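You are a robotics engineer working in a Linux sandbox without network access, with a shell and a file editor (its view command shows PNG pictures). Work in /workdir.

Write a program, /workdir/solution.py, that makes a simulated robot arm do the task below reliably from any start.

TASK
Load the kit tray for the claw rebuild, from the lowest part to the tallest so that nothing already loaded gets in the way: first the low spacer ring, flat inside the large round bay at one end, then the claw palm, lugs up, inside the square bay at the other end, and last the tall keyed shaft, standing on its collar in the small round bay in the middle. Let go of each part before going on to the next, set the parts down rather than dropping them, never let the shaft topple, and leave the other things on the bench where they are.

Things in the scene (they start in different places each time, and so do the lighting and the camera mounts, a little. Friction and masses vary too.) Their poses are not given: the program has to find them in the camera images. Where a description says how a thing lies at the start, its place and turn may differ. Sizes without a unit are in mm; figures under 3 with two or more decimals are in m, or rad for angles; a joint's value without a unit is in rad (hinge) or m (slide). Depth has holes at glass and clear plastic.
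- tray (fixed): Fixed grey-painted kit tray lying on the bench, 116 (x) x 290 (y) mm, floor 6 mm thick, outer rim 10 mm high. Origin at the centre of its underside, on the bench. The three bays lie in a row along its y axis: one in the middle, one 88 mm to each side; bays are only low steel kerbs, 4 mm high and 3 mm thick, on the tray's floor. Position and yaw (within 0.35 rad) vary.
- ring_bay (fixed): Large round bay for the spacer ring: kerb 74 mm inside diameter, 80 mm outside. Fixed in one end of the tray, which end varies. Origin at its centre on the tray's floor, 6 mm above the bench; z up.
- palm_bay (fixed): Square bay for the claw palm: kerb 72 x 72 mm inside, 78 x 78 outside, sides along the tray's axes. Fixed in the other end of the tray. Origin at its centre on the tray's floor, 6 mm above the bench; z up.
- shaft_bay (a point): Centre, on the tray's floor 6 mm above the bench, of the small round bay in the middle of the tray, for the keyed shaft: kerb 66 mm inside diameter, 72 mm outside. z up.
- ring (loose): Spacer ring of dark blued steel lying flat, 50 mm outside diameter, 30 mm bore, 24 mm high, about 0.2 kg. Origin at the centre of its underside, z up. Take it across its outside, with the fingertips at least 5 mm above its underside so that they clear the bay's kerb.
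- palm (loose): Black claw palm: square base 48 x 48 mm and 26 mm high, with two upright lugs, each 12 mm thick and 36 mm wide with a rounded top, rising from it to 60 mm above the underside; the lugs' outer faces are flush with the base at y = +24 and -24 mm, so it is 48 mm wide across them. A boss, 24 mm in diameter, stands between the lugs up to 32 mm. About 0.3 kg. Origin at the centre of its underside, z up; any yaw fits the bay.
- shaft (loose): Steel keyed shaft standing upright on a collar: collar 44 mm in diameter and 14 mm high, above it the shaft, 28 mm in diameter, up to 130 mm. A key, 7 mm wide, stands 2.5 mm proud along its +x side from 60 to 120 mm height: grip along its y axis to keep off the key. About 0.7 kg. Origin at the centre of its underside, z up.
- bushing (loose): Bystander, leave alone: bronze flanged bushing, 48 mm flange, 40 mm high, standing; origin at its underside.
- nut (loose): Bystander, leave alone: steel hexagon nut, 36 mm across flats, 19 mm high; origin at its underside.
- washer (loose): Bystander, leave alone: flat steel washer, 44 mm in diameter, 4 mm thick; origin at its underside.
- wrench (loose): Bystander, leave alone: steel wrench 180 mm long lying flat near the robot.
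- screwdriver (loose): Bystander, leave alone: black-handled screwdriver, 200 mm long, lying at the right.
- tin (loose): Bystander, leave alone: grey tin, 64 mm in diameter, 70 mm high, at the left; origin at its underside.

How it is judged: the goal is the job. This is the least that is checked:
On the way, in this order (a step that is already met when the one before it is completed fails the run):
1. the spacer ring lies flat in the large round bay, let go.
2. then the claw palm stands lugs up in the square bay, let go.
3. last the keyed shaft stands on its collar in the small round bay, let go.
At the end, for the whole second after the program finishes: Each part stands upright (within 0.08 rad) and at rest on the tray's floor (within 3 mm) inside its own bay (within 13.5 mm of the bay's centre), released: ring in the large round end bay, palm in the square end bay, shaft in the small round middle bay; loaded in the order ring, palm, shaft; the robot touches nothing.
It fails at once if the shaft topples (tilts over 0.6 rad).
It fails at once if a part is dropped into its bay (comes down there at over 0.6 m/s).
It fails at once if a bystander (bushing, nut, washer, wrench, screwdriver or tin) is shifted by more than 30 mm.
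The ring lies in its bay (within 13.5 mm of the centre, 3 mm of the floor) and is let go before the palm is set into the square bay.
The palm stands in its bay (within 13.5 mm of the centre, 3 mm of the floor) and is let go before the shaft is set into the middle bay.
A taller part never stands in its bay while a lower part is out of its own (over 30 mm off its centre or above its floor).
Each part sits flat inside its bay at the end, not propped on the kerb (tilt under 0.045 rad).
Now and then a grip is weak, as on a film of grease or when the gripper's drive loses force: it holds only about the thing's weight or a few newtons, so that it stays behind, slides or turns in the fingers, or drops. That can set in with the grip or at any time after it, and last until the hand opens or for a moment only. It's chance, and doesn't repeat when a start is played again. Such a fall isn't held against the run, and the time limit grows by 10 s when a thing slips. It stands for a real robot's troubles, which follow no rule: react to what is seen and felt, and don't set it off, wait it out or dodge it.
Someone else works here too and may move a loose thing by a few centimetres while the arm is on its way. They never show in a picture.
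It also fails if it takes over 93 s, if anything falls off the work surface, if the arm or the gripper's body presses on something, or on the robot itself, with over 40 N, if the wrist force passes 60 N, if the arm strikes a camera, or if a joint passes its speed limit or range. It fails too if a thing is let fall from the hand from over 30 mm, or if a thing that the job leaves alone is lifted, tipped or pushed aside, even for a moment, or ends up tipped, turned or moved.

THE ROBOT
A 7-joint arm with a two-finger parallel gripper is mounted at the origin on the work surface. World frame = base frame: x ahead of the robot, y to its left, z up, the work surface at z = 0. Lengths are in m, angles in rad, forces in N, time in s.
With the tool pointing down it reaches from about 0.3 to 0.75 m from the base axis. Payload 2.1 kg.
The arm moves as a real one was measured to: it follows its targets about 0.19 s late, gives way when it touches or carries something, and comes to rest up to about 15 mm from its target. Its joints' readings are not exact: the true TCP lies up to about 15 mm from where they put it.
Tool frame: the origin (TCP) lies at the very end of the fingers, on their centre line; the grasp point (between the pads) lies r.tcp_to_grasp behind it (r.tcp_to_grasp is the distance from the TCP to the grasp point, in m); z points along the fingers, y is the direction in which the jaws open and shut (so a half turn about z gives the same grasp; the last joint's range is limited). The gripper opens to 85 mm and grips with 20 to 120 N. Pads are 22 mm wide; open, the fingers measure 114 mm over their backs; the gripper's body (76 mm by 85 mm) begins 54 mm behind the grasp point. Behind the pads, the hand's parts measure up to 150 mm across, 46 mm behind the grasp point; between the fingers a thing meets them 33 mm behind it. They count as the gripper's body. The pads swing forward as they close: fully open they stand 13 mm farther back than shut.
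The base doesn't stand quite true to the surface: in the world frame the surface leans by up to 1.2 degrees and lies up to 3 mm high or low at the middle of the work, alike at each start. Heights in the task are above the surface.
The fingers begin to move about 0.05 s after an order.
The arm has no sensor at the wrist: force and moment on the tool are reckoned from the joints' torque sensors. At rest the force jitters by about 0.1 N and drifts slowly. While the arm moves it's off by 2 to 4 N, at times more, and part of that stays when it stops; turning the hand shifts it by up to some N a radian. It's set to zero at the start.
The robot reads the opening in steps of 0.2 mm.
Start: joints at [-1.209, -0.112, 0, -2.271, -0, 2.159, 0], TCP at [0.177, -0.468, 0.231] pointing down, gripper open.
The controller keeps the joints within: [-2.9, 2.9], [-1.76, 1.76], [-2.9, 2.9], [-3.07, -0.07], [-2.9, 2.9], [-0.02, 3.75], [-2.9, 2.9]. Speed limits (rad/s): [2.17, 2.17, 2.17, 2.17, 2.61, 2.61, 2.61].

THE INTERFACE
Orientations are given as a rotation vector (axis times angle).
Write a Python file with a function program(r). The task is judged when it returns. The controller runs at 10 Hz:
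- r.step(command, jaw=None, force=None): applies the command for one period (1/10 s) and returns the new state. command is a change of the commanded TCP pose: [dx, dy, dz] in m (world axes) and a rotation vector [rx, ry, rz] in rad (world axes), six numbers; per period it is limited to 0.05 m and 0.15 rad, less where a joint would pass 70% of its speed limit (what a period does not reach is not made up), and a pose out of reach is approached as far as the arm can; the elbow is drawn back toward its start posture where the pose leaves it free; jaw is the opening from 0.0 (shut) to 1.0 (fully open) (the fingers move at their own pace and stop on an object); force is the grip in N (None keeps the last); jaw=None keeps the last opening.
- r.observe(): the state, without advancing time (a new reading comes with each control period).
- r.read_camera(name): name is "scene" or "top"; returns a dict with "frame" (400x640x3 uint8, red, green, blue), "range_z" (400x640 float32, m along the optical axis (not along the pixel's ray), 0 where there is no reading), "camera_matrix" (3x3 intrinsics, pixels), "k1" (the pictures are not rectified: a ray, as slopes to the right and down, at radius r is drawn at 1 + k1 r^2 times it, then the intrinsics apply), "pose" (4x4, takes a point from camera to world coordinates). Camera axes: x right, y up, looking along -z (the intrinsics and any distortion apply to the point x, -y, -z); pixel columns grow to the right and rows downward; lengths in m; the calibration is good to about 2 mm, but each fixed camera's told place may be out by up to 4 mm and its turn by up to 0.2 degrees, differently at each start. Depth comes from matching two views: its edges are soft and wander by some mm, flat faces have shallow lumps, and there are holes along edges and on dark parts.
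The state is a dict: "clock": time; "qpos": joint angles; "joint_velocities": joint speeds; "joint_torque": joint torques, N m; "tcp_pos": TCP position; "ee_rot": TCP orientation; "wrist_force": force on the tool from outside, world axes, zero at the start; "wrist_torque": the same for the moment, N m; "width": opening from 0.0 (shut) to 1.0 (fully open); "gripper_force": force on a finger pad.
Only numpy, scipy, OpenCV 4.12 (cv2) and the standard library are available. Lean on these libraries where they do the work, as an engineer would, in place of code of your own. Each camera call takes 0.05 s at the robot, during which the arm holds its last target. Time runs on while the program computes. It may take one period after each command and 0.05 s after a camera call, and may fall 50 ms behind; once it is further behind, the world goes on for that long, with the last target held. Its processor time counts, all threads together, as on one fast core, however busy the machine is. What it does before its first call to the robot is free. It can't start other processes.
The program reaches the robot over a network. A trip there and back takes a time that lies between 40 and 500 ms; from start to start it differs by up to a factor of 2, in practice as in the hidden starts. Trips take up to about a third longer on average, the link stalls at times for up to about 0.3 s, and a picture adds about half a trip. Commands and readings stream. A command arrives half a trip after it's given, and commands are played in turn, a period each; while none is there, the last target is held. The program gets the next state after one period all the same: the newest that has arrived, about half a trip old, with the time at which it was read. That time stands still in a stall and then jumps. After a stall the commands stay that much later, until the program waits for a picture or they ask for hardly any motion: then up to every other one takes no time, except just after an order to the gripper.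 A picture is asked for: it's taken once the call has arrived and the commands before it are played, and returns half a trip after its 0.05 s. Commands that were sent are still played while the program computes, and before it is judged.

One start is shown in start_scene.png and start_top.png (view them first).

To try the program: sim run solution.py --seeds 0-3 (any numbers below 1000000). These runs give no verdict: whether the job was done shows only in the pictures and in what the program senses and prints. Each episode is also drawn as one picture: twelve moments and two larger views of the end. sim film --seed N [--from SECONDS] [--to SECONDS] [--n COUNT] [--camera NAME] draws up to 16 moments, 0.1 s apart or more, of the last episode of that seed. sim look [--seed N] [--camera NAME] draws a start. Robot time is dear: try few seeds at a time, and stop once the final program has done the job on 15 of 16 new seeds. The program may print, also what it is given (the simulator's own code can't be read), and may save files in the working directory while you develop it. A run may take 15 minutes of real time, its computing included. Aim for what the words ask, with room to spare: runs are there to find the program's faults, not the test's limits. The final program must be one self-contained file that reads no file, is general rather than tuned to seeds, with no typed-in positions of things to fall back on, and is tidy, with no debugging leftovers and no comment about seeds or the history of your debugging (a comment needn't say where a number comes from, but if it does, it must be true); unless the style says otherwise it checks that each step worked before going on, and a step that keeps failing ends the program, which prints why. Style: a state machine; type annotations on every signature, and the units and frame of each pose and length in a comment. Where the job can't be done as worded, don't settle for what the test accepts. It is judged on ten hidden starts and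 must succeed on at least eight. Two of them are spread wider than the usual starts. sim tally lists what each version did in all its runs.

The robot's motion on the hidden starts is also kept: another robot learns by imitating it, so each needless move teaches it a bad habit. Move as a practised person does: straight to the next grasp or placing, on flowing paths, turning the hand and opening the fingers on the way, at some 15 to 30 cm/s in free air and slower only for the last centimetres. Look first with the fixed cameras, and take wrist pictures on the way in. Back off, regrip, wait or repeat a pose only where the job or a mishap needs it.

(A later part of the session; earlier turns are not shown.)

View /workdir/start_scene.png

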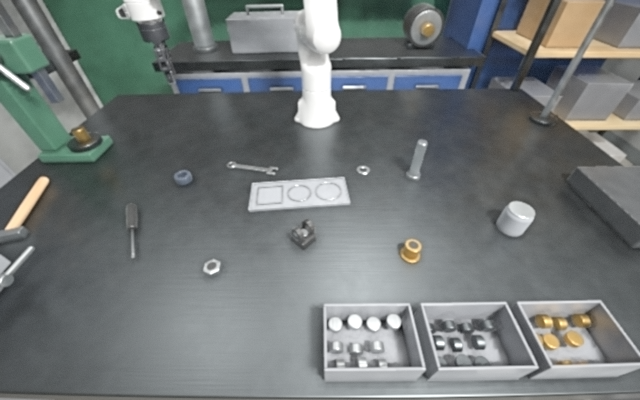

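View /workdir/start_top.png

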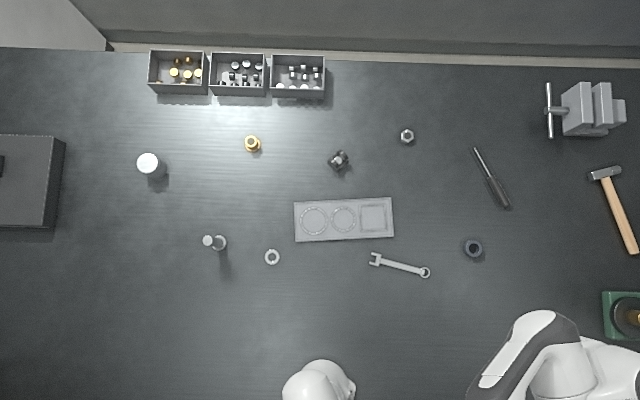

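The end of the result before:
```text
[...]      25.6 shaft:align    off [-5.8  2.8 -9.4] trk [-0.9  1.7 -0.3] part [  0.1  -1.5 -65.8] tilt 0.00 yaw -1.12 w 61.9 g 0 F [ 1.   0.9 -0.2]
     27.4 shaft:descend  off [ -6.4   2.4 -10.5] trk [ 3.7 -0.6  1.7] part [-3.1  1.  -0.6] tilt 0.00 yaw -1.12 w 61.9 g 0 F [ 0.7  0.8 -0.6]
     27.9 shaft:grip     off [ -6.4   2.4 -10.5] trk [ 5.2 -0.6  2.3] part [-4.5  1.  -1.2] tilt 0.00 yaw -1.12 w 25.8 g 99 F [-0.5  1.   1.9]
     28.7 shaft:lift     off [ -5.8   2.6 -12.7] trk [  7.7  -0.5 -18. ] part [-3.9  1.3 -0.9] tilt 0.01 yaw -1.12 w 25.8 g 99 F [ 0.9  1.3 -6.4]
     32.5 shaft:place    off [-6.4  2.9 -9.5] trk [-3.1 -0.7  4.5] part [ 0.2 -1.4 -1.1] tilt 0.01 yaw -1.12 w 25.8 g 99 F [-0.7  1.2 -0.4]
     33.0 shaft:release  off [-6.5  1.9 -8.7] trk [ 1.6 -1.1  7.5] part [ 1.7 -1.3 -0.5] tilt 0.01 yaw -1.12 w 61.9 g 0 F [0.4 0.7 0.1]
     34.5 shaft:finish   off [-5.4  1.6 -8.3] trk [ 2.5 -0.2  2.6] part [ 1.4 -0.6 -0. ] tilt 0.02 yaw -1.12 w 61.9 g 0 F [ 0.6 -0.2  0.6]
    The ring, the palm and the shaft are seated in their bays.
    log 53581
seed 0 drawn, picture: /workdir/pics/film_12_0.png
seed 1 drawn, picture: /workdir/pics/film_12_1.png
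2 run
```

View /workdir/pics/film_12_0.png

```bash
cd /workdir/dev; cat > lg.py <<'E'
import pickle,sys,numpy as np
np.set_printoptions(suppress=True,precision=1,linewidth=220,formatter={'float':lambda v:'%6.1f'%v})
log,pics=pickle.load(open(f'/workdir/data/r{sys.argv[1]}.pkl','rb'));a,b=map(float,sys.argv[2:4])
for tag,st,trim,off,p,jaw,o in log:
    if a<=o['clock']<=b: print('%5.2f %-13s'%(o['clock'],tag),st[:3]*1e3,'act',(p+off)*1e3,'trim',trim[:3]*1e3,'F',o['wrist_force'],'w %.1f g %.0f'%(o['width']*85,o['gripper_force']))
E
python3 lg.py 51689 3.4 17.6;  python3 lg.py 51689 25 36
```

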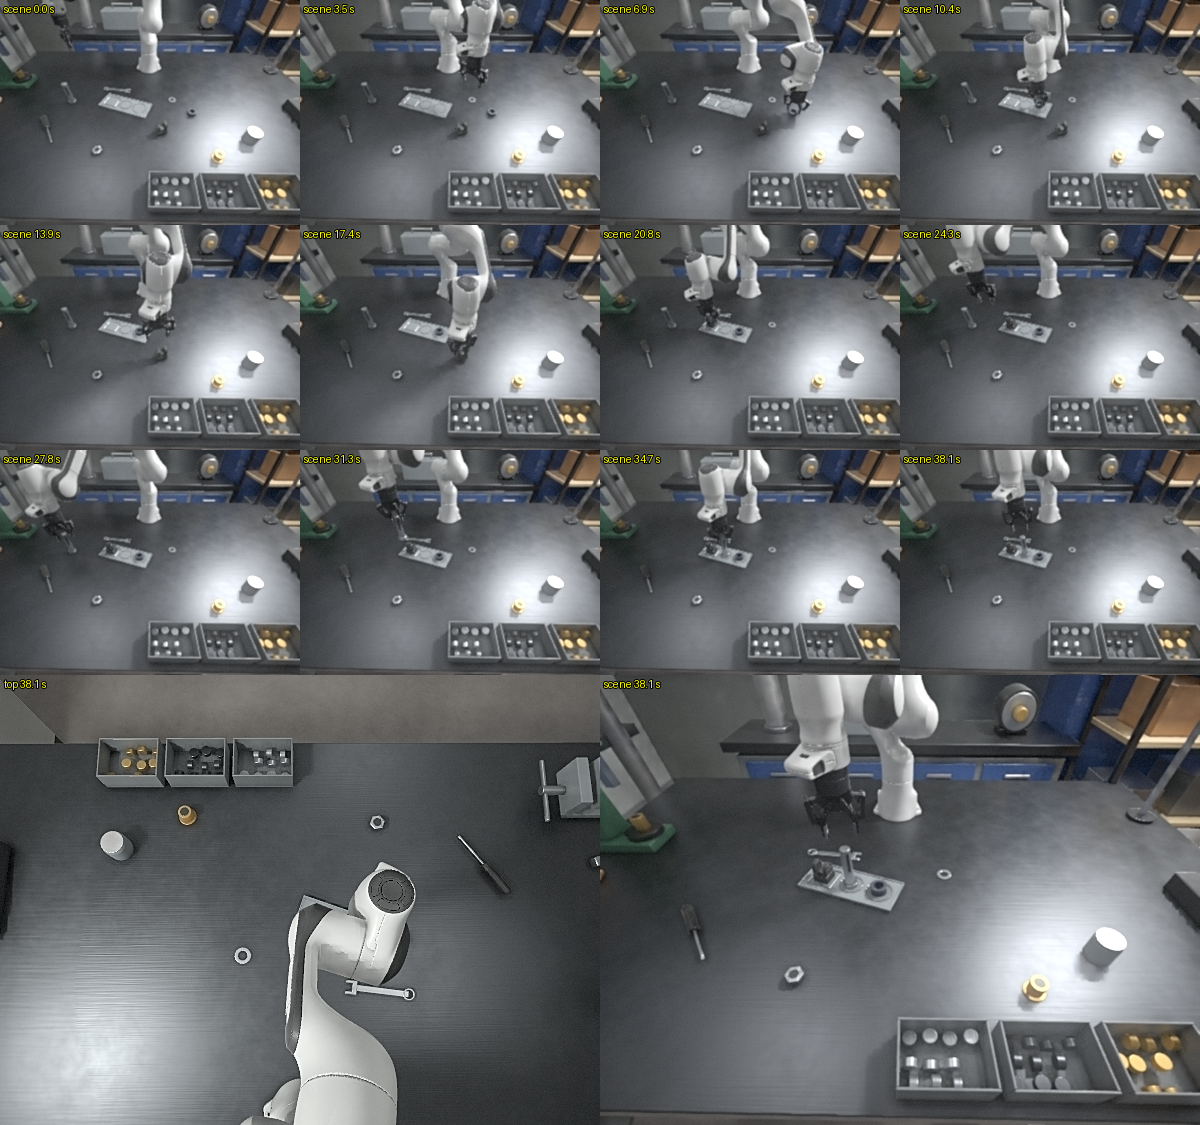

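```text
 3.48 ring:approach [ 466.1  187.4   89.0] act [ 430.4  118.9  136.8] trim [   0.2    0.4    0.2] F [  -5.4   -0.0   -0.2] w 83.9 g 0
 3.57 ring:approach [ 475.6  208.6   75.1] act [ 439.9  139.9  124.0] trim [   0.2    0.4    0.2] F [  -5.6   -0.8   -0.4] w 83.9 g 0
 3.67 ring:approach [ 483.2  225.9   63.8] act [ 451.0  165.9  108.9] trim [   0.2    0.4    0.2] F [  -5.8    0.6   -0.7] w 83.9 g 0
 3.77 ring:approach [ 488.6  238.0   55.8] act [ 459.8  187.7   96.4] trim [   0.2    0.4    0.2] F [  -5.2   -0.9   -0.2] w 83.9 g 0
 3.88 ring:approach [ 491.7  245.1   51.2] act [ 469.0  210.2   81.9] trim [   0.2    0.4    0.2] F [  -5.5    0.3   -1.1] w 83.9 g 0
 3.97 ring:approach [ 493.0  247.9   49.3] act [ 475.2  225.0   70.7] trim [   0.2    0.4    0.2] F [  -5.6    0.3   -1.3] w 83.9 g 0
 4.07 ring:approach [ 493.2  248.4   49.0] act [ 480.1  236.2   60.5] trim [   0.3    0.3    0.2] F [  -5.6    0.9   -0.6] w 83.9 g 0
 4.17 ring:approach [ 493.2  248.4   49.0] act [ 483.6  243.0   53.2] trim [   0.3    0.3    0.2] F [  -5.4    0.6   -1.1] w 83.9 g 0
 4.28 ring:approach [ 493.2  248.4   49.0] act [ 485.8  245.0   49.9] trim [   0.4    0.3    0.2] F [  -4.7   -0.3   -0.9] w 83.9 g 0
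 4.53 ring:descend  [ 486.3  245.0   49.7] act [ 482.1  241.0   49.8] trim [   0.6    0.5    0.2] F [  -5.7   -0.8   -0.5] w 83.9 g 0
 4.62 ring:descend  [ 487.1  245.3   48.2] act [ 482.4  241.1   49.7] trim [   1.1    1.0    0.2] F [  -6.2   -0.9   -0.6] w 83.9 g 0
 4.72 ring:descend  [ 488.6  245.8   44.5] act [ 483.1  240.7   49.4] trim [   1.8    1.7    0.2] F [  -6.0   -0.5   -0.6] w 83.9 g 0
 4.83 ring:descend  [ 490.6  246.5   38.5] act [ 484.3  240.2   48.8] trim [   2.3    2.5    0.3] F [  -6.1   -0.7   -0.9] w 83.9 g 0
 4.93 ring:descend  [ 492.4  247.1   31.0] act [ 485.9  240.4   47.6] trim [   2.8    3.3    0.2] F [  -6.0   -0.2   -0.9] w 83.9 g 0
 5.03 ring:descend  [ 493.4  247.4   23.1] act [ 487.5  241.2   45.1] trim [   3.2    4.1    0.2] F [  -6.5   -0.6   -0.4] w 83.9 g 0
 5.12 ring:descend  [ 493.7  247.5   16.2] act [ 489.2  242.4   39.9] trim [   3.7    4.9    0.0] F [  -6.1   -0.9   -0.3] w 83.9 g 0
 5.22 ring:descend  [ 493.7  247.5   11.4] act [ 490.5  243.7   32.6] trim [   4.2    5.7   -0.1] F [  -5.8   -0.7    0.6] w 83.9 g 0
 5.33 ring:descend  [ 493.7  247.5    8.8] act [ 491.3  244.8   23.9] trim [   4.6    6.2   -0.3] F [  -6.0    0.0   -1.5] w 83.9 g 0
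 5.42 ring:descend  [ 493.7  247.5    8.0] act [ 491.8  245.7   17.3] trim [   5.0    6.7   -0.5] F [  -5.7   -1.2   -0.6] w 83.9 g 0
 5.53 ring:descend  [ 493.7  247.5    8.0] act [ 492.2  246.6   12.3] trim [   5.4    7.0   -0.6] F [  -5.4   -1.4   -0.9] w 83.9 g 0
 5.62 ring:descend  [ 493.7  247.5    8.0] act [ 492.9  247.4    9.6] trim [   5.7    7.2   -0.7] F [  -5.9   -0.4   -1.1] w 83.9 g 0
 5.88 ring:grip     [ 494.0  247.6    7.6] act [ 494.9  249.3    8.8] trim [   5.7    7.2   -0.7] F [  -5.2   -0.5   -0.6] w 83.9 g 0
 5.97 ring:grip     [ 494.0  247.6    7.6] act [ 495.1  249.7    8.9] trim [   5.7    7.2   -0.7] F [  -5.4   -0.7   -0.6] w 74.1 g 0
 6.08 ring:grip     [ 494.0  247.6    7.6] act [ 495.2  249.6    8.7] trim [   5.7    7.2   -0.7] F [  -5.4   -0.3   -1.1] w 58.8 g 0
 6.17 ring:grip     [ 494.0  247.6    7.6] act [ 496.1  249.9    9.6] trim [   5.7    7.2   -0.7] F [  -3.7    0.4   -0.5] w 47.8 g 62
 6.28 ring:grip     [ 494.0  247.6    7.6] act [ 496.4  250.2    9.5] trim [   5.7    7.2   -0.7] F [  -4.7   -0.4   -2.6] w 47.6 g 62
 6.38 ring:lift     [ 494.0  247.6    8.6] act [ 496.7  250.3    9.4] trim [   5.2    6.7   -1.1] F [  -5.4   -0.9    2.6] w 47.6 g 62
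 6.47 ring:lift     [ 494.0  247.6   14.2] act [ 497.0  250.4    9.4] trim [   4.7    6.2   -1.4] F [  -6.1   -0.8    4.0] w 47.6 g 62
 6.58 ring:lift     [ 494.0  247.6   24.0] act [ 497.2  250.6    9.4] trim [   4.1    5.6   -1.5] F [  -5.7   -0.9    2.0] w 47.6 g 62
 6.67 ring:lift     [ 494.0  247.6   33.1] act [ 497.2  250.6    9.6] trim [   3.4    5.0   -1.5] F [  -5.2   -0.2   -2.3] w 47.6 g 62
 6.78 ring:lift     [ 494.0  247.6   37.2] act [ 497.6  251.1   10.7] trim [   2.8    4.4   -1.4] F [  -6.0   -0.3   -3.4] w 47.6 g 62
 6.88 ring:lift     [ 494.0  247.6   37.6] act [ 499.8  252.2   15.1] trim [   2.1    3.7   -1.2] F [  -6.3    0.5   -3.2] w 47.6 g 62
 6.97 ring:lift     [ 494.0  247.6   37.6] act [ 502.3  253.1   21.3] trim [   0.9    2.8   -0.9] F [  -6.1    0.0   -2.0] w 47.6 g 62
 7.22 ring:carry    [ 494.5  247.4   36.6] act [ 503.4  252.8   27.0] trim [  -1.0    1.7   -0.7] F [  -5.5    0.3   -2.3] w 47.6 g 62
 7.33 ring:carry    [ 494.2  244.7   39.8] act [ 502.3  252.5   26.8] trim [  -2.8    0.7   -0.6] F [  -5.2   -0.3   -2.8] w 47.6 g 62
 7.43 ring:carry    [ 493.4  237.9   40.8] act [ 500.8  251.3   26.4] trim [  -3.8    0.1   -0.2] F [  -5.0   -0.8   -3.2] w 47.6 g 62
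 7.53 ring:carry    [ 492.0  226.0   40.8] act [ 499.3  248.6   27.2] trim [  -4.2   -0.1    0.1] F [  -4.3    0.5   -2.7] w 47.6 g 62
 7.62 ring:carry    [ 490.0  209.0   40.8] act [ 498.4  243.9   28.7] trim [  -3.4   -0.1    0.2] F [  -4.7    1.1   -3.3] w 47.6 g 62
 7.73 ring:carry    [ 487.5  187.8   40.8] act [ 496.8  233.8   29.9] trim [  -2.8   -0.2    0.3] F [  -5.2    1.4   -3.0] w 47.6 g 62
 7.83 ring:carry    [ 484.8  164.4   40.8] act [ 494.9  220.8   30.5] trim [  -2.2   -0.2    0.3] F [  -5.9    0.3   -2.3] w 47.6 g 62
 7.92 ring:carry    [ 482.0  140.5   40.8] act [ 492.4  201.4   30.7] trim [  -1.8   -0.2    0.4] F [  -5.3   -0.0   -3.7] w 47.6 g 62
 8.03 ring:carry    [ 479.3  116.7   40.8] act [ 489.8  177.6   30.9] trim [  -1.5   -0.2    0.4] F [  -5.6    0.5   -2.5] w 47.6 g 62
 8.12 ring:carry    [ 476.5   92.9   40.8] act [ 487.7  151.9   31.3] trim [  -1.2   -0.2    0.5] F [  -5.8    0.1   -2.1] w 47.6 g 62
 8.22 ring:carry    [ 473.7   69.0   40.8] act [ 485.4  126.2   31.6] trim [  -1.0   -0.2    0.5] F [  -6.4   -0.4   -1.6] w 47.6 g 62
 8.33 ring:carry    [ 471.0   45.2   40.8] act [ 482.2   99.2   31.8] trim [  -0.8   -0.2    0.6] F [  -5.4   -1.5   -1.3] w 47.6 g 62
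 8.43 ring:carry    [ 468.2   21.6   40.8] act [ 478.9   75.1   32.0] trim [  -0.7   -0.2    0.6] F [  -5.6   -0.9   -2.2] w 47.6 g 62
 8.53 ring:carry    [ 465.7    0.0   40.8] act [ 475.6   51.4   32.4] trim [  -0.6   -0.2    0.7] F [  -5.0    0.8   -2.8] w 47.6 g 62
 8.62 ring:carry    [ 463.7  -17.6   40.8] act [ 472.6   29.9   32.7] trim [  -0.5   -0.2    0.7] F [  -6.2   -1.1   -2.8] w 47.6 g 62
 8.72 ring:carry    [ 462.2  -30.2   40.8] act [ 469.4    7.3   33.1] trim [  -0.4   -0.2    0.7] F [  -5.3   -0.8   -2.1] w 47.6 g 62
 8.83 ring:carry    [ 461.3  -37.6   40.8] act [ 466.3  -14.0   33.6] trim [  -0.3   -0.2    0.8] F [  -6.0   -0.9   -2.2] w 47.6 g 62
 8.93 ring:carry    [ 461.0  -40.7   40.8] act [ 464.1  -28.0   33.9] trim [  -0.3   -0.2    0.8] F [  -5.5   -1.5   -1.8] w 47.6 g 62
 9.03 ring:carry    [ 460.9  -41.2   40.8] act [ 462.5  -37.9   34.2] trim [  -0.2   -0.1    0.9] F [  -6.8   -2.3   -2.6] w 47.6 g 62
 9.13 ring:carry    [ 460.9  -41.2   40.8] act [ 461.6  -42.6   34.4] trim [  -0.2   -0.1    0.9] F [  -6.4   -1.2   -2.4] w 47.6 g 62
 9.22 ring:carry    [ 460.9  -41.2   40.8] act [ 461.4  -43.2   34.5] trim [  -0.2   -0.1    1.1] F [  -6.1   -0.9   -2.0] w 47.6 g 62
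 9.33 ring:carry    [ 460.9  -41.2   40.8] act [ 461.4  -43.2   34.5] trim [  -0.2    0.0    1.3] F [  -5.9   -0.3   -1.9] w 47.6 g 62
 9.43 ring:carry    [ 460.9  -41.2   40.8] act [ 461.5  -43.2   34.6] trim [  -0.3    0.3    2.1] F [  -6.0   -0.7   -2.1] w 47.6 g 62
 9.73 ring:place    [ 460.1  -37.0   43.1] act [ 460.8  -38.7   37.9] trim [  -0.4    0.7    3.2] F [  -5.9   -1.3   -2.2] w 47.6 g 62
 9.83 ring:place    [ 460.1  -37.9   41.9] act [ 460.7  -38.7   38.2] trim [  -0.5    1.0    4.3] F [  -5.8   -1.5   -1.9] w 47.6 g 62
 9.93 ring:place    [ 459.9  -39.5   39.0] act [ 460.9  -38.5   38.5] trim [  -0.6    1.4    5.1] F [  -6.1   -1.5   -1.4] w 47.6 g 62
10.03 ring:place    [ 459.8  -41.4   34.7] act [ 461.0  -38.3   38.7] trim [  -0.8    1.6    5.5] F [  -6.2   -1.5   -1.8] w 47.6 g 62
10.14 ring:place    [ 459.7  -42.6   29.8] act [ 460.8  -38.7   37.9] trim [  -0.9    1.7    5.7] F [  -5.5   -0.5   -1.3] w 47.6 g 62
10.24 ring:place    [ 459.7  -43.0   25.4] act [ 459.9  -39.9   36.6] trim [  -1.1    1.6    5.8] F [  -5.2   -0.9   -1.7] w 47.6 g 62
10.33 ring:place    [ 459.7  -43.0   22.4] act [ 458.5  -41.1   35.1] trim [  -1.1    1.3    5.7] F [  -5.2   -0.9   -1.7] w 47.6 g 62
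10.44 ring:place    [ 459.7  -43.0   21.0] act [ 457.0  -42.2   32.7] trim [  -0.9    1.1    5.4] F [  -5.7   -0.2   -2.0] w 47.6 g 62
10.54 ring:place    [ 459.7  -43.0   20.7] act [ 456.1  -42.6   30.0] trim [  -0.5    1.0    5.1] F [  -6.0   -0.2   -2.2] w 47.6 g 62
10.63 ring:place    [ 459.7  -43.0   20.7] act [ 455.8  -42.6   27.7] trim [   0.2    0.9    4.7] F [  -5.3   -0.6   -1.8] w 47.6 g 62
10.74 ring:place    [ 459.7  -43.0   18.7] act [ 455.4  -42.5   25.7] trim [   1.0    0.8    4.3] F [  -5.4   -0.4   -1.7] w 47.6 g 62
10.84 ring:place    [ 459.7  -43.0   16.7] act [ 455.1  -42.4   24.6] trim [   1.8    0.7    3.8] F [  -5.6   -0.2   -1.1] w 47.6 g 62
10.93 ring:place    [ 459.7  -43.0   14.7] act [ 455.1  -42.3   23.7] trim [   2.7    0.6    3.3] F [  -5.7   -0.2   -1.8] w 47.6 g 62
11.04 ring:place    [ 459.7  -43.0   12.7] act [ 455.1  -42.3   22.0] trim [   3.6    0.5    2.6] F [  -5.6   -0.4   -2.0] w 47.6 g 62
11.14 ring:place    [ 459.7  -43.0   10.7] act [ 454.9  -42.2   19.8] trim [   4.5    0.4    1.9] F [  -6.5   -0.9   -2.1] w 47.6 g 62
11.23 ring:place    [ 459.7  -43.0    8.7] act [ 455.0  -42.2   17.4] trim [   4.5    0.4    1.9] F [  -6.3   -0.6   -2.9] w 47.6 g 62
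11.33 ring:place    [ 459.7  -43.0    6.7] act [ 456.0  -42.3   16.2] trim [   4.5    0.4    1.9] F [  -6.7   -0.9   -1.9] w 47.6 g 62
11.44 ring:place    [ 459.7  -43.0    6.7] act [ 457.3  -42.5   16.2] trim [   4.5    0.4    1.9] F [  -7.6   -0.5    2.3] w 47.6 g 62
11.54 ring:place    [ 459.7  -43.0   11.4] act [ 457.9  -42.6   16.2] trim [   4.5    0.4    1.9] F [  -7.5   -0.2    3.0] w 47.6 g 62
11.64 ring:release  [ 459.7  -43.0   11.4] act [ 458.1  -42.6   16.2] trim [   4.5    0.4    1.9] F [  -7.7   -0.3    1.8] w 47.6 g 62
11.74 ring:release  [ 459.7  -43.0   11.4] act [ 458.0  -42.6   15.9] trim [   4.5    0.4    1.9] F [  -6.0   -0.4   -1.0] w 58.3 g 0
11.83 ring:release  [ 459.7  -43.0   11.4] act [ 458.2  -42.5   15.7] trim [   4.5    0.4    1.9] F [  -5.8   -0.3   -1.2] w 71.2 g 0
11.93 ring:release  [ 459.7  -43.0   11.4] act [ 458.4  -42.5   15.7] trim [   4.5    0.4    1.9] F [  -5.3   -0.3   -0.9] w 83.4 g 0
12.19 palm:approach [ 459.9  -43.1   12.3] act [ 458.9  -42.5   16.1] trim [   4.7    0.3    1.6] F [  -5.4   -0.4   -1.3] w 83.9 g 0
12.28 palm:approach [ 459.9  -43.1   16.0] act [ 458.9  -42.5   16.1] trim [   4.9    0.2    0.8] F [  -5.5   -0.5   -1.3] w 83.9 g 0
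12.38 palm:approach [ 459.9  -43.1   24.8] act [ 459.2  -42.6   16.2] trim [   5.1    0.0    0.4] F [  -5.9   -0.3   -0.8] w 83.9 g 0
12.48 palm:approach [ 460.0  -43.0   38.0] act [ 460.3  -42.7   16.8] trim [   5.3   -0.0    0.4] F [  -4.9   -0.4   -0.9] w 83.9 g 0
12.59 palm:approach [ 460.9  -42.3   53.5] act [ 463.4  -43.0   18.9] trim [   5.2   -0.1    0.3] F [  -5.3    0.3   -1.4] w 83.9 g 0
12.69 palm:approach [ 464.1  -39.9   67.9] act [ 466.4  -43.0   24.6] trim [   4.6   -0.1    0.4] F [  -5.8   -0.2   -1.7] w 83.9 g 0
12.79 palm:approach [ 470.5  -35.3   78.3] act [ 468.8  -42.5   35.6] trim [   4.0   -0.1    0.4] F [  -4.9   -0.1   -2.0] w 83.9 g 0
12.89 palm:approach [ 480.2  -28.1   83.6] act [ 472.1  -40.8   50.4] trim [   3.8   -0.1    0.4] F [  -5.8   -1.4   -0.5] w 81.9 g 0
12.98 palm:approach [ 492.9  -18.8   85.0] act [ 476.2  -37.5   64.1] trim [   3.0   -0.1    0.5] F [  -5.9   -1.2   -0.2] w 81.9 g 0
13.08 palm:approach [ 507.5   -8.0   85.0] act [ 482.5  -31.7   76.1] trim [   2.3   -0.1    0.5] F [  -6.1   -0.6    1.3] w 81.9 g 0
13.19 palm:approach [ 522.8    3.2   85.0] act [ 491.4  -23.3   84.2] trim [   1.8   -0.0    0.5] F [  -6.6   -1.6    0.3] w 81.9 g 0
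13.29 palm:approach [ 538.2   14.5   85.0] act [ 501.1  -13.4   89.1] trim [   1.5   -0.0    0.5] F [  -7.8   -2.6   -0.1] w 81.9 g 0
13.38 palm:approach [ 553.5   25.7   85.0] act [ 512.0   -2.9   91.5] trim [   1.2    0.0    0.5] F [  -7.9   -1.8   -0.8] w 81.9 g 0
13.49 palm:approach [ 568.8   37.0   85.0] act [ 526.6   10.0   92.4] trim [   1.0    0.1    0.4] F [  -9.0   -2.0   -0.3] w 81.9 g 0
13.59 palm:approach [ 583.6   47.9   85.0] act [ 541.0   21.7   92.2] trim [   0.9    0.1    0.4] F [  -7.9   -3.4   -0.2] w 81.9 g 0
13.69 palm:approach [ 596.6   57.4   85.0] act [ 555.7   32.9   91.7] trim [   0.8    0.1    0.3] F [  -8.1   -3.2    0.0] w 81.9 g 0
13.79 palm:approach [ 606.6   64.8   85.0] act [ 570.3   43.8   91.2] trim [   0.7    0.1    0.3] F [  -9.4   -3.9    0.0] w 81.9 g 0
13.89 palm:approach [ 613.4   69.7   85.0] act [ 584.0   53.9   90.7] trim [   0.6    0.1    0.3] F [  -9.3   -3.3   -0.2] w 81.9 g 0
13.98 palm:approach [ 616.9   72.3   85.0] act [ 595.0   61.8   90.0] trim [   0.5    0.1    0.2] F [  -9.2   -4.3    0.1] w 81.9 g 0
14.08 palm:approach [ 618.1   73.2   85.0] act [ 604.5   68.2   88.9] trim [   0.5    0.1    0.2] F [  -9.5   -5.2   -0.1] w 81.9 g 0
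14.18 palm:approach [ 618.2   73.3   85.0] act [ 611.1   72.2   87.6] trim [   0.5    0.1    0.1] F [  -9.2   -6.2    0.2] w 81.9 g 0
14.29 palm:approach [ 618.2   73.3   85.0] act [ 615.2   74.5   86.3] trim [   0.4    0.1    0.1] F [  -9.8   -5.7   -0.7] w 81.9 g 0
14.53 palm:descend  [ 617.1   72.1   82.9] act [ 616.4   74.4   83.4] trim [   0.5   -0.0    0.1] F [  -9.7   -6.9   -0.1] w 81.9 g 0
14.63 palm:descend  [ 617.2   72.2   81.9] act [ 616.5   74.4   83.5] trim [   0.5   -0.2    0.1] F [ -10.1   -7.2   -0.6] w 81.9 g 0
14.74 palm:descend  [ 617.3   72.4   79.4] act [ 616.5   74.1   83.5] trim [   0.6   -0.6    0.0] F [  -9.9   -6.8   -0.9] w 81.9 g 0
14.83 palm:descend  [ 617.5   72.7   74.9] act [ 616.4   73.8   83.2] trim [   0.7   -1.0   -0.1] F [ -10.0   -7.0   -0.4] w 81.9 g 0
14.93 palm:descend  [ 617.8   73.0   68.4] act [ 616.3   73.5   82.1] trim [   0.9   -1.3   -0.1] F [  -9.4   -6.6   -0.5] w 81.9 g 0
15.03 palm:descend  [ 618.0   73.4   60.4] act [ 615.9   73.3   79.3] trim [   1.1   -1.5   -0.2] F [  -9.8   -6.6    0.2] w 81.9 g 0
15.14 palm:descend  [ 618.2   73.6   51.6] act [ 615.1   73.1   74.1] trim [   1.4   -1.6   -0.3] F [ -11.0   -6.4    0.2] w 81.9 g 0
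15.23 palm:descend  [ 618.4   73.8   42.7] act [ 614.0   73.0   68.0] trim [   1.9   -1.6   -0.4] F [  -9.4   -6.7    0.5] w 81.9 g 0
15.33 palm:descend  [ 618.4   73.9   34.6] act [ 612.6   72.7   60.1] trim [   2.7   -1.5   -0.6] F [  -9.8   -6.0    0.1] w 81.9 g 0
15.43 palm:descend  [ 618.4   73.9   27.9] act [ 611.5   72.4   51.5] trim [   3.8   -1.3   -0.8] F [  -9.9   -6.7   -0.6] w 81.9 g 0
15.53 palm:descend  [ 618.4   73.9   23.2] act [ 612.0   72.4   42.8] trim [   5.1   -1.1   -0.9] F [ -10.0   -6.9   -0.7] w 81.9 g 0
< truncated lines 113-114 >
...alm:descend  [ 618.4   73.9   19.2] act [ 614.4   72.3   27.9] trim [   7.4   -0.5   -1.2] F [  -8.5   -5.9   -0.3] w 81.9 g 0
15.84 palm:descend  [ 618.4   73.9   19.0] act [ 616.1   72.3   22.8] trim [   8.2   -0.2   -1.3] F [ -10.7   -6.1   -0.5] w 81.9 g 0
15.94 palm:descend  [ 618.4   73.9   19.0] act [ 617.6   72.4   20.3] trim [   8.6    0.1   -1.4] F [ -10.0   -4.8   -0.7] w 81.9 g 0
16.19 palm:grip     [ 618.3   73.5   19.5] act [ 620.2   72.3   20.3] trim [   8.6    0.1   -1.4] F [  -9.7   -5.5   -0.5] w 81.9 g 0
16.28 palm:grip     [ 618.3   73.5   19.5] act [ 620.4   72.4   20.3] trim [   8.6    0.1   -1.4] F [ -10.5   -5.4   -0.3] w 71.9 g 0
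16.38 palm:grip     [ 618.3   73.5   19.5] act [ 620.5   72.2   20.3] trim [   8.6    0.1   -1.4] F [ -10.5   -5.6   -0.0] w 57.8 g 0
16.48 palm:grip     [ 618.3   73.5   19.5] act [ 621.6   72.3   21.5] trim [   8.6    0.1   -1.4] F [  -8.6   -6.3   -1.2] w 47.1 g 76
16.58 palm:grip     [ 618.3   73.5   19.5] act [ 621.6   72.2   20.7] trim [   8.6    0.1   -1.4] F [ -12.4   -4.6   10.9] w 47.1 g 78
16.69 palm:lift     [ 618.3   73.5   20.4] act [ 621.8   72.3   20.7] trim [   8.0    0.4   -1.7] F [ -10.4   -5.0   -0.0] w 47.1 g 76
16.78 palm:lift     [ 618.3   73.5   26.0] act [ 621.9   72.4   20.7] trim [   7.3    0.6   -1.9] F [ -10.3   -5.1    0.2] w 47.1 g 76
16.88 palm:lift     [ 618.3   73.5   35.8] act [ 621.8   72.4   20.7] trim [   6.5    0.9   -2.0] F [  -9.9   -5.1    0.8] w 47.1 g 76
16.98 palm:lift     [ 618.3   73.5   44.9] act [ 621.9   72.4   20.7] trim [   5.8    1.1   -2.0] F [  -9.9   -5.1   -0.2] w 47.1 g 76
17.08 palm:lift     [ 618.3   73.5   49.0] act [ 622.0   72.4   20.9] trim [   5.1    1.3   -1.9] F [  -9.6   -5.2   -3.7] w 47.1 g 76
17.18 palm:lift     [ 618.3   73.5   49.5] act [ 622.8   72.3   22.5] trim [   4.3    1.6   -1.6] F [ -10.0   -5.5   -5.2] w 47.1 g 76
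17.29 palm:lift     [ 618.3   73.5   49.5] act [ 625.3   72.6   27.8] trim [   3.4    1.8   -1.2] F [  -9.5   -6.7   -4.6] w 47.1 g 76
17.59 palm:carry    [ 618.4   72.5   47.2] act [ 629.6   73.3   35.0] trim [   1.3    1.8   -1.0] F [ -10.5   -7.2   -5.3] w 47.1 g 76
25.06 shaft:approach [ 399.9 -451.7  155.0] act [ 392.9 -441.0  157.3] trim [   0.0   -1.0   -0.6] F [ -10.0   -5.8   -0.4] w 61.9 g 0
25.17 shaft:approach [ 399.9 -451.7  155.0] act [ 393.9 -449.6  155.3] trim [   0.2   -1.4   -0.6] F [  -9.4   -5.2   -1.0] w 61.9 g 0
25.62 shaft:descend [ 402.3 -451.3  152.8] act [ 402.3 -451.0  152.0] trim [   0.3   -1.4   -0.5] F [  -9.3   -5.2   -0.0] w 61.9 g 0
25.71 shaft:descend [ 402.2 -451.4  151.8] act [ 402.2 -451.2  152.1] trim [   0.3   -1.5   -0.3] F [  -9.8   -5.2    0.3] w 61.9 g 0
25.81 shaft:descend [ 402.1 -451.5  149.2] act [ 401.9 -451.2  152.2] trim [   0.3   -1.5   -0.2] F [  -9.6   -5.1    0.6] w 61.9 g 0
25.91 shaft:descend [ 401.7 -451.7  144.7] act [ 401.6 -451.1  152.0] trim [   0.4   -1.5   -0.1] F [  -9.6   -5.0    0.6] w 61.9 g 0
26.02 shaft:descend [ 401.4 -451.9  138.3] act [ 401.3 -451.3  150.7] trim [   0.5   -1.6   -0.1] F [  -9.3   -4.8    1.5] w 61.9 g 0
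26.12 shaft:descend [ 401.0 -452.1  130.3] act [ 400.4 -451.3  147.8] trim [   0.7   -1.6   -0.2] F [  -9.2   -5.4    0.9] w 61.9 g 0
26.21 shaft:descend [ 400.7 -452.3  121.5] act [ 399.2 -450.8  143.4] trim [   0.9   -1.7   -0.2] F [  -9.9   -5.9   -0.6] w 61.9 g 0
26.32 shaft:descend [ 400.6 -452.4  112.6] act [ 397.5 -449.4  136.2] trim [   1.4   -1.9   -0.3] F [ -10.1   -5.6   -0.1] w 61.9 g 0
26.41 shaft:descend [ 400.5 -452.4  104.5] act [ 396.1 -448.2  129.1] trim [   2.1   -2.4   -0.5] F [ -10.7   -5.3   -0.0] w 61.9 g 0
26.51 shaft:descend [ 400.5 -452.4   97.8] act [ 396.0 -448.2  120.7] trim [   3.0   -3.3   -0.6] F [ -10.0   -5.1    0.5] w 61.9 g 0
26.62 shaft:descend [ 400.5 -452.4   93.1] act [ 396.9 -449.2  111.4] trim [   3.9   -4.1   -0.8] F [  -9.9   -5.8   -1.5] w 61.9 g 0
26.71 shaft:descend [ 400.5 -452.4   90.4] act [ 398.0 -450.3  104.0] trim [   4.6   -4.7   -0.9] F [  -9.5   -4.8   -0.7] w 61.9 g 0
26.81 shaft:descend [ 400.5 -452.4   89.2] act [ 399.4 -451.5   97.4] trim [   5.1   -5.2   -1.1] F [  -9.0   -5.6   -0.4] w 61.9 g 0
26.91 shaft:descend [ 400.5 -452.4   89.0] act [ 400.6 -452.7   92.7] trim [   5.3   -5.4   -1.2] F [  -9.7   -5.2   -0.6] w 61.9 g 0
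26.92 shaft:descend [ 400.5 -452.4   89.0] act [ 400.7 -452.7   92.5] trim [   5.3   -5.3   -1.2] F [  -9.8   -5.5   -0.9] w 61.9 g 0
26.92 shaft:descend [ 400.5 -452.4   89.0] act [ 400.7 -452.7   92.5] trim [   5.3   -5.3   -1.4] F [  -9.8   -5.5   -0.9] w 61.9 g 0
27.22 shaft:descend [ 400.5 -452.4   89.0] act [ 403.0 -454.9   89.8] trim [   5.2   -5.2   -1.8] F [  -9.1   -4.5   -0.8] w 61.9 g 0
27.31 shaft:descend [ 400.5 -452.4   89.0] act [ 403.2 -455.1   89.8] trim [   4.7   -4.7   -1.9] F [  -9.0   -4.8   -1.1] w 61.9 g 0
27.42 shaft:descend [ 400.5 -452.4   89.0] act [ 403.9 -455.6   90.1] trim [   4.2   -4.2   -2.1] F [  -8.6   -4.5   -0.4] w 61.9 g 0
27.52 shaft:descend [ 400.5 -452.4   89.0] act [ 404.6 -456.1   90.2] trim [   3.5   -3.5   -2.3] F [  -8.9   -4.3   -0.0] w 61.9 g 0
27.96 shaft:grip    [ 401.5 -452.3   89.3] act [ 405.5 -455.3   87.6] trim [   3.5   -3.5   -2.3] F [ -10.4   -4.8   -0.5] w 61.9 g 0
28.05 shaft:grip    [ 401.5 -452.3   89.3] act [ 405.4 -455.2   87.3] trim [   3.5   -3.5   -2.3] F [ -10.4   -4.8   -0.3] w 51.5 g 0
28.15 shaft:grip    [ 401.5 -452.3   89.3] act [ 405.5 -455.1   87.3] trim [   3.5   -3.5   -2.3] F [ -10.1   -4.8   -0.6] w 36.3 g 0
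28.25 shaft:grip    [ 401.5 -452.3   89.3] act [ 406.1 -455.5   87.9] trim [   3.5   -3.5   -2.3] F [  -9.0   -5.4   -4.9] w 25.8 g 98
28.35 shaft:grip    [ 401.5 -452.3   89.3] act [ 406.1 -455.3   87.7] trim [   3.5   -3.5   -2.3] F [ -10.4   -5.0    0.8] w 25.8 g 99
28.42 shaft:lift    [ 401.5 -452.3   90.3] act [ 406.1 -455.3   87.7] trim [   2.6   -2.9   -2.0] F [ -10.4   -4.4    1.5] w 25.8 g 99
28.42 shaft:lift    [ 401.5 -452.3   95.9] act [ 406.1 -455.3   87.7] trim [   1.7   -2.3   -1.7] F [ -10.4   -4.4    1.5] w 25.8 g 99
28.42 shaft:lift    [ 401.5 -452.3  105.7] act [ 406.1 -455.3   87.7] trim [   0.8   -1.7   -1.6] F [ -10.4   -4.4    1.5] w 25.8 g 99
28.75 shaft:lift    [ 401.5 -452.3  114.7] act [ 406.0 -455.4   87.7] trim [  -0.1   -1.1   -1.6] F [ -10.0   -4.7    0.9] w 25.8 g 99
28.85 shaft:lift    [ 401.5 -452.3  118.9] act [ 406.0 -455.5   87.8] trim [  -1.0   -0.5   -1.4] F [  -9.6   -4.8   -1.2] w 25.8 g 99
28.95 shaft:lift    [ 401.5 -452.3  119.3] act [ 406.0 -455.5   88.0] trim [  -1.9    0.1   -1.1] F [  -9.4   -5.4   -5.3] w 25.8 g 99
29.05 shaft:lift    [ 401.5 -452.3  119.3] act [ 406.1 -455.5   88.3] trim [  -2.8    0.8   -0.7] F [ -10.0   -4.7   -7.8] w 25.8 g 98
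29.49 shaft:carry   [ 401.4 -452.6  116.1] act [ 405.5 -454.1   99.0] trim [  -3.7    1.1   -0.4] F [  -9.2   -5.2   -7.3] w 25.8 g 98
29.60 shaft:carry   [ 401.7 -450.6  117.5] act [ 405.0 -453.5   99.1] trim [  -4.5    1.4   -0.0] F [  -9.7   -5.2   -7.9] w 25.8 g 98
29.69 shaft:carry   [ 402.2 -445.5  121.1] act [ 404.4 -452.9   98.6] trim [  -5.1    1.4    0.9] F [  -8.7   -5.4   -8.3] w 25.8 g 98
29.79 shaft:carry   [ 403.2 -436.6  127.4] act [ 403.7 -451.8   98.5] trim [  -5.3    1.5    1.4] F [  -9.5   -4.4   -8.0] w 25.8 g 98
29.89 shaft:carry   [ 404.6 -423.8  136.4] act [ 403.5 -449.2  100.2] trim [  -5.4    1.5    1.5] F [ -10.3   -4.6   -8.1] w 25.8 g 98
29.99 shaft:carry   [ 406.3 -407.9  147.6] act [ 404.2 -444.0  104.5] trim [  -4.3    1.3    1.6] F [  -9.4   -5.5   -7.7] w 25.8 g 98
30.09 shaft:carry   [ 408.2 -390.3  160.0] act [ 405.9 -435.3  111.6] trim [  -3.5    1.1    1.6] F [  -9.8   -6.3   -7.7] w 25.8 g 98
30.15 shaft:carry   [ 410.2 -372.4  172.6] act [ 407.4 -428.4  117.2] trim [  -2.8    0.9    1.6] F [  -9.5   -5.7   -7.4] w 25.8 g 98
30.15 shaft:carry   [ 412.1 -354.5  185.0] act [ 407.4 -428.4  117.2] trim [  -2.2    0.9    1.6] F [  -9.5   -5.7   -7.4] w 25.8 g 98
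30.39 shaft:carry   [ 414.1 -336.6  196.3] act [ 417.3 -388.3  147.5] trim [  -1.8    1.0    1.6] F [  -8.8   -3.6   -7.0] w 25.8 g 98
30.49 shaft:carry   [ 416.0 -318.7  205.4] act [ 419.8 -374.6  158.1] trim [  -1.5    0.9    1.7] F [  -8.4   -3.9   -6.0] w 25.8 g 98
30.60 shaft:carry   [ 418.0 -300.8  211.9] act [ 420.0 -362.2  166.7] trim [  -1.2    0.9    1.7] F [  -8.9   -5.4   -6.7] w 25.8 g 98
30.69 shaft:carry   [ 420.0 -282.9  215.7] act [ 420.6 -349.6  174.3] trim [  -1.0    0.9    1.7] F [  -9.8   -5.9   -6.8] w 25.8 g 98
30.80 shaft:carry   [ 421.9 -265.0  217.2] act [ 423.2 -331.7  184.4] trim [  -0.9    1.0    1.7] F [  -9.4   -5.9   -6.8] w 25.8 g 98
30.89 shaft:carry   [ 423.9 -247.2  217.4] act [ 426.0 -314.8  192.5] trim [  -0.7    1.0    1.7] F [ -10.2   -6.0   -5.4] w 25.8 g 98
30.99 shaft:carry   [ 425.8 -229.3  217.3] act [ 428.8 -295.9  199.4] trim [  -0.6    1.0    1.7] F [  -8.8   -5.8   -6.1] w 25.8 g 98
31.09 shaft:carry   [ 427.8 -211.4  216.2] act [ 430.8 -277.2  203.3] trim [  -0.6    1.1    1.8] F [ -10.0   -4.8   -5.8] w 25.8 g 98
31.19 shaft:carry   [ 429.7 -193.5  213.2] act [ 431.9 -259.0  204.5] trim [  -0.5    1.1    1.8] F [  -9.1   -5.1   -7.1] w 25.8 g 98
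31.29 shaft:carry   [ 431.7 -175.7  208.0] act [ 432.4 -241.1  204.1] trim [  -0.4    1.1    1.9] F [  -9.8   -5.5   -7.3] w 25.8 g 98
31.40 shaft:carry   [ 433.4 -159.4  200.4] act [ 432.8 -221.8  202.9] trim [  -0.4    1.1    1.9] F [  -8.8   -5.1   -6.8] w 25.8 g 98
31.49 shaft:carry   [ 434.9 -146.0  190.9] act [ 432.9 -205.4  201.3] trim [  -0.3    1.1    1.9] F [  -9.6   -5.7   -6.2] w 25.8 g 98
31.60 shaft:carry   [ 436.0 -136.3  180.3] act [ 432.7 -185.5  198.0] trim [  -0.3    1.1    1.9] F [  -9.8   -5.2   -6.3] w 25.8 g 98
31.69 shaft:carry   [ 436.6 -130.5  169.5] act [ 433.1 -169.3  193.4] trim [  -0.2    1.1    1.9] F [  -8.9   -3.8   -6.9] w 25.8 g 98
31.80 shaft:carry   [ 436.9 -128.0  158.7] act [ 434.3 -152.6  185.1] trim [  -0.2    1.0    1.9] F [  -9.3   -5.3   -5.3] w 25.8 g 98
31.82 shaft:carry   [ 436.9 -127.6  147.9] act [ 434.4 -150.3  183.6] trim [  -0.1    1.0    1.9] F [  -8.7   -4.6   -6.0] w 25.8 g 98
31.82 shaft:carry   [ 436.9 -127.6  137.9] act [ 434.4 -150.3  183.6] trim [  -0.1    1.0    1.9] F [  -8.7   -4.6   -6.0] w 25.8 g 98
32.09 shaft:carry   [ 436.9 -127.6  129.5] act [ 431.2 -128.1  158.6] trim [   0.0    1.7    1.9] F [  -9.4   -4.5   -7.5] w 25.8 g 98
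32.19 shaft:carry   [ 436.9 -127.6  123.4] act [ 429.9 -126.4  151.2] trim [   0.4    1.7    1.8] F [ -10.1   -4.8   -6.4] w 25.8 g 98
32.29 shaft:carry   [ 436.9 -127.6  119.6] act [ 430.1 -126.1  144.0] trim [   1.4    1.5    1.7] F [  -9.8   -4.7   -5.9] w 25.8 g 98
32.39 shaft:carry   [ 436.9 -127.6  117.8] act [ 430.4 -125.8  135.5] trim [   2.7    1.3    1.5] F [  -9.3   -4.4   -6.4] w 25.8 g 98
32.49 shaft:carry   [ 436.9 -127.6  117.4] act [ 430.5 -125.1  126.7] trim [   4.0    0.9    1.3] F [ -10.4   -4.8   -7.7] w 25.8 g 98
32.59 shaft:carry   [ 436.9 -127.6  117.4] act [ 430.7 -124.3  118.9] trim [   5.3    0.4    1.1] F [  -9.4   -6.3   -6.9] w 25.8 g 98
32.70 shaft:carry   [ 436.9 -127.6  117.4] act [ 431.7 -124.1  113.1] trim [   6.5   -0.2    1.1] F [  -9.4   -4.9   -6.5] w 25.8 g 98
32.79 shaft:carry   [ 436.9 -127.6  117.4] act [ 432.9 -124.3  110.4] trim [   7.6   -0.9    1.4] F [ -10.5   -5.3   -5.8] w 25.8 g 98
32.89 shaft:carry   [ 436.9 -127.6  117.4] act [ 434.4 -124.7  109.2] trim [   8.4   -1.6    2.5] F [ -11.0   -4.8   -5.8] w 25.8 g 98
33.32 shaft:place   [ 433.6 -127.9  122.0] act [ 435.6 -126.6  115.0] trim [   8.1   -1.9    3.9] F [  -9.3   -4.8   -6.2] w 25.8 g 98
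33.42 shaft:place   [ 434.1 -128.0  120.8] act [ 435.7 -126.7  115.0] trim [   7.7   -2.1    5.3] F [  -9.2   -4.5   -6.5] w 25.8 g 98
33.52 shaft:place   [ 434.9 -128.0  118.0] act [ 435.7 -126.7  115.0] trim [   7.3   -2.4    6.6] F [  -9.3   -4.4   -6.7] w 25.8 g 98
33.62 shaft:place   [ 435.9 -128.1  113.7] act [ 435.7 -126.7  115.0] trim [   6.9   -2.6    7.3] F [  -9.6   -4.1   -6.5] w 25.8 g 98
33.72 shaft:place   [ 436.6 -128.2  108.7] act [ 435.7 -126.7  115.0] trim [   6.6   -2.9    7.6] F [  -9.1   -4.3   -6.4] w 25.8 g 98
33.83 shaft:place   [ 436.9 -128.2  103.8] act [ 436.0 -126.8  114.3] trim [   6.4   -3.1    7.8] F [  -9.2   -4.5   -5.8] w 25.8 g 98
33.92 shaft:place   [ 437.0 -128.2  100.2] act [ 436.7 -127.2  111.8] trim [   6.4   -3.4    7.8] F [  -9.8   -5.3   -5.4] w 25.8 g 98
34.02 shaft:place   [ 437.0 -128.2   98.2] act [ 437.2 -127.5  108.2] trim [   6.4   -3.5    7.6] F [  -9.7   -5.0   -6.3] w 25.8 g 98
34.12 shaft:place   [ 437.0 -128.2   97.6] act [ 437.3 -127.7  103.5] trim [   6.3   -3.7    7.4] F [  -9.5   -4.9   -6.5] w 25.8 g 98
34.22 shaft:place   [ 437.0 -128.2   97.5] act [ 437.1 -127.9   99.3] trim [   6.3   -3.8    7.2] F [  -9.9   -5.3   -7.5] w 25.8 g 98
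34.32 shaft:place   [ 437.0 -128.2   95.5] act [ 436.7 -128.0   96.5] trim [   6.2   -3.8    7.2] F [  -8.9   -5.0   -7.5] w 25.8 g 98
34.42 shaft:place   [ 437.0 -128.2   93.5] act [ 436.4 -128.1   95.2] trim [   6.2   -3.8    7.2] F [  -8.5   -5.8   -7.0] w 25.8 g 98
34.52 shaft:place   [ 437.0 -128.2   91.5] act [ 436.5 -128.2   94.7] trim [   6.2   -3.8    7.2] F [  -8.7   -5.6   -6.1] w 25.8 g 98
34.62 shaft:place   [ 437.0 -128.2   89.5] act [ 436.9 -128.3   93.7] trim [   6.2   -3.8    7.2] F [  -8.8   -5.1   -6.1] w 25.8 g 98
34.72 shaft:place   [ 437.0 -128.2   87.5] act [ 437.4 -128.5   93.3] trim [   6.2   -3.8    7.2] F [  -9.9   -4.4   -2.2] w 25.8 g 99
34.82 shaft:place   [ 437.0 -128.2   90.4] act [ 437.8 -128.6   93.2] trim [   6.2   -3.8    7.2] F [  -9.9   -4.8   -2.0] w 25.8 g 99
34.92 shaft:release [ 437.0 -128.2   90.4] act [ 438.2 -128.7   93.2] trim [   6.2   -3.8    7.2] F [  -9.5   -4.8   -2.5] w 25.8 g 99
35.02 shaft:release [ 437.0 -128.2   90.4] act [ 438.8 -129.0   93.4] trim [   6.2   -3.8    7.2] F [  -9.3   -4.8    0.0] w 35.4 g 0
35.12 shaft:release [ 437.0 -128.2   90.4] act [ 440.1 -129.4   93.9] trim [   6.2   -3.8    7.2] F [  -8.9   -4.8   -0.8] w 51.5 g 0
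35.23 shaft:release [ 437.0 -128.2   90.4] act [ 440.4 -129.6   94.0] trim [   6.2   -3.8    7.2] F [  -9.1   -4.9   -0.8] w 61.9 g 0
35.48 shaft:finish  [ 437.7 -128.7   90.0] act [ 441.2 -130.1   93.6] trim [   6.2   -3.8    7.2] F [  -9.6   -4.9   -0.9] w 61.9 g 0
35.58 shaft:finish  [ 437.7 -128.7   90.5] act [ 441.2 -130.1   93.6] trim [   5.5   -3.6    6.4] F [  -9.5   -5.0   -0.7] w 61.9 g 0
35.68 shaft:finish  [ 437.7 -128.7   93.8] act [ 441.2 -130.1   93.7] trim [   4.8   -3.3    5.7] F [  -9.4   -5.2   -0.9] w 61.9 g 0
35.78 shaft:finish  [ 437.7 -128.7  101.7] act [ 441.2 -130.2   93.6] trim [   4.1   -3.0    5.4] F [  -9.5   -5.3   -0.6] w 61.9 g 0
35.88 shaft:finish  [ 437.7 -128.7  114.2] act [ 441.4 -130.3   94.0] trim [   3.4   -2.7    5.3] F [  -9.9   -5.4   -1.1] w 61.9 g 0
35.98 shaft:finish  [ 437.7 -128.7  129.6] act [ 443.2 -130.9   97.0] trim [   2.7   -2.4    5.3] F [  -9.0   -4.9   -0.1] w 61.9 g 0
```

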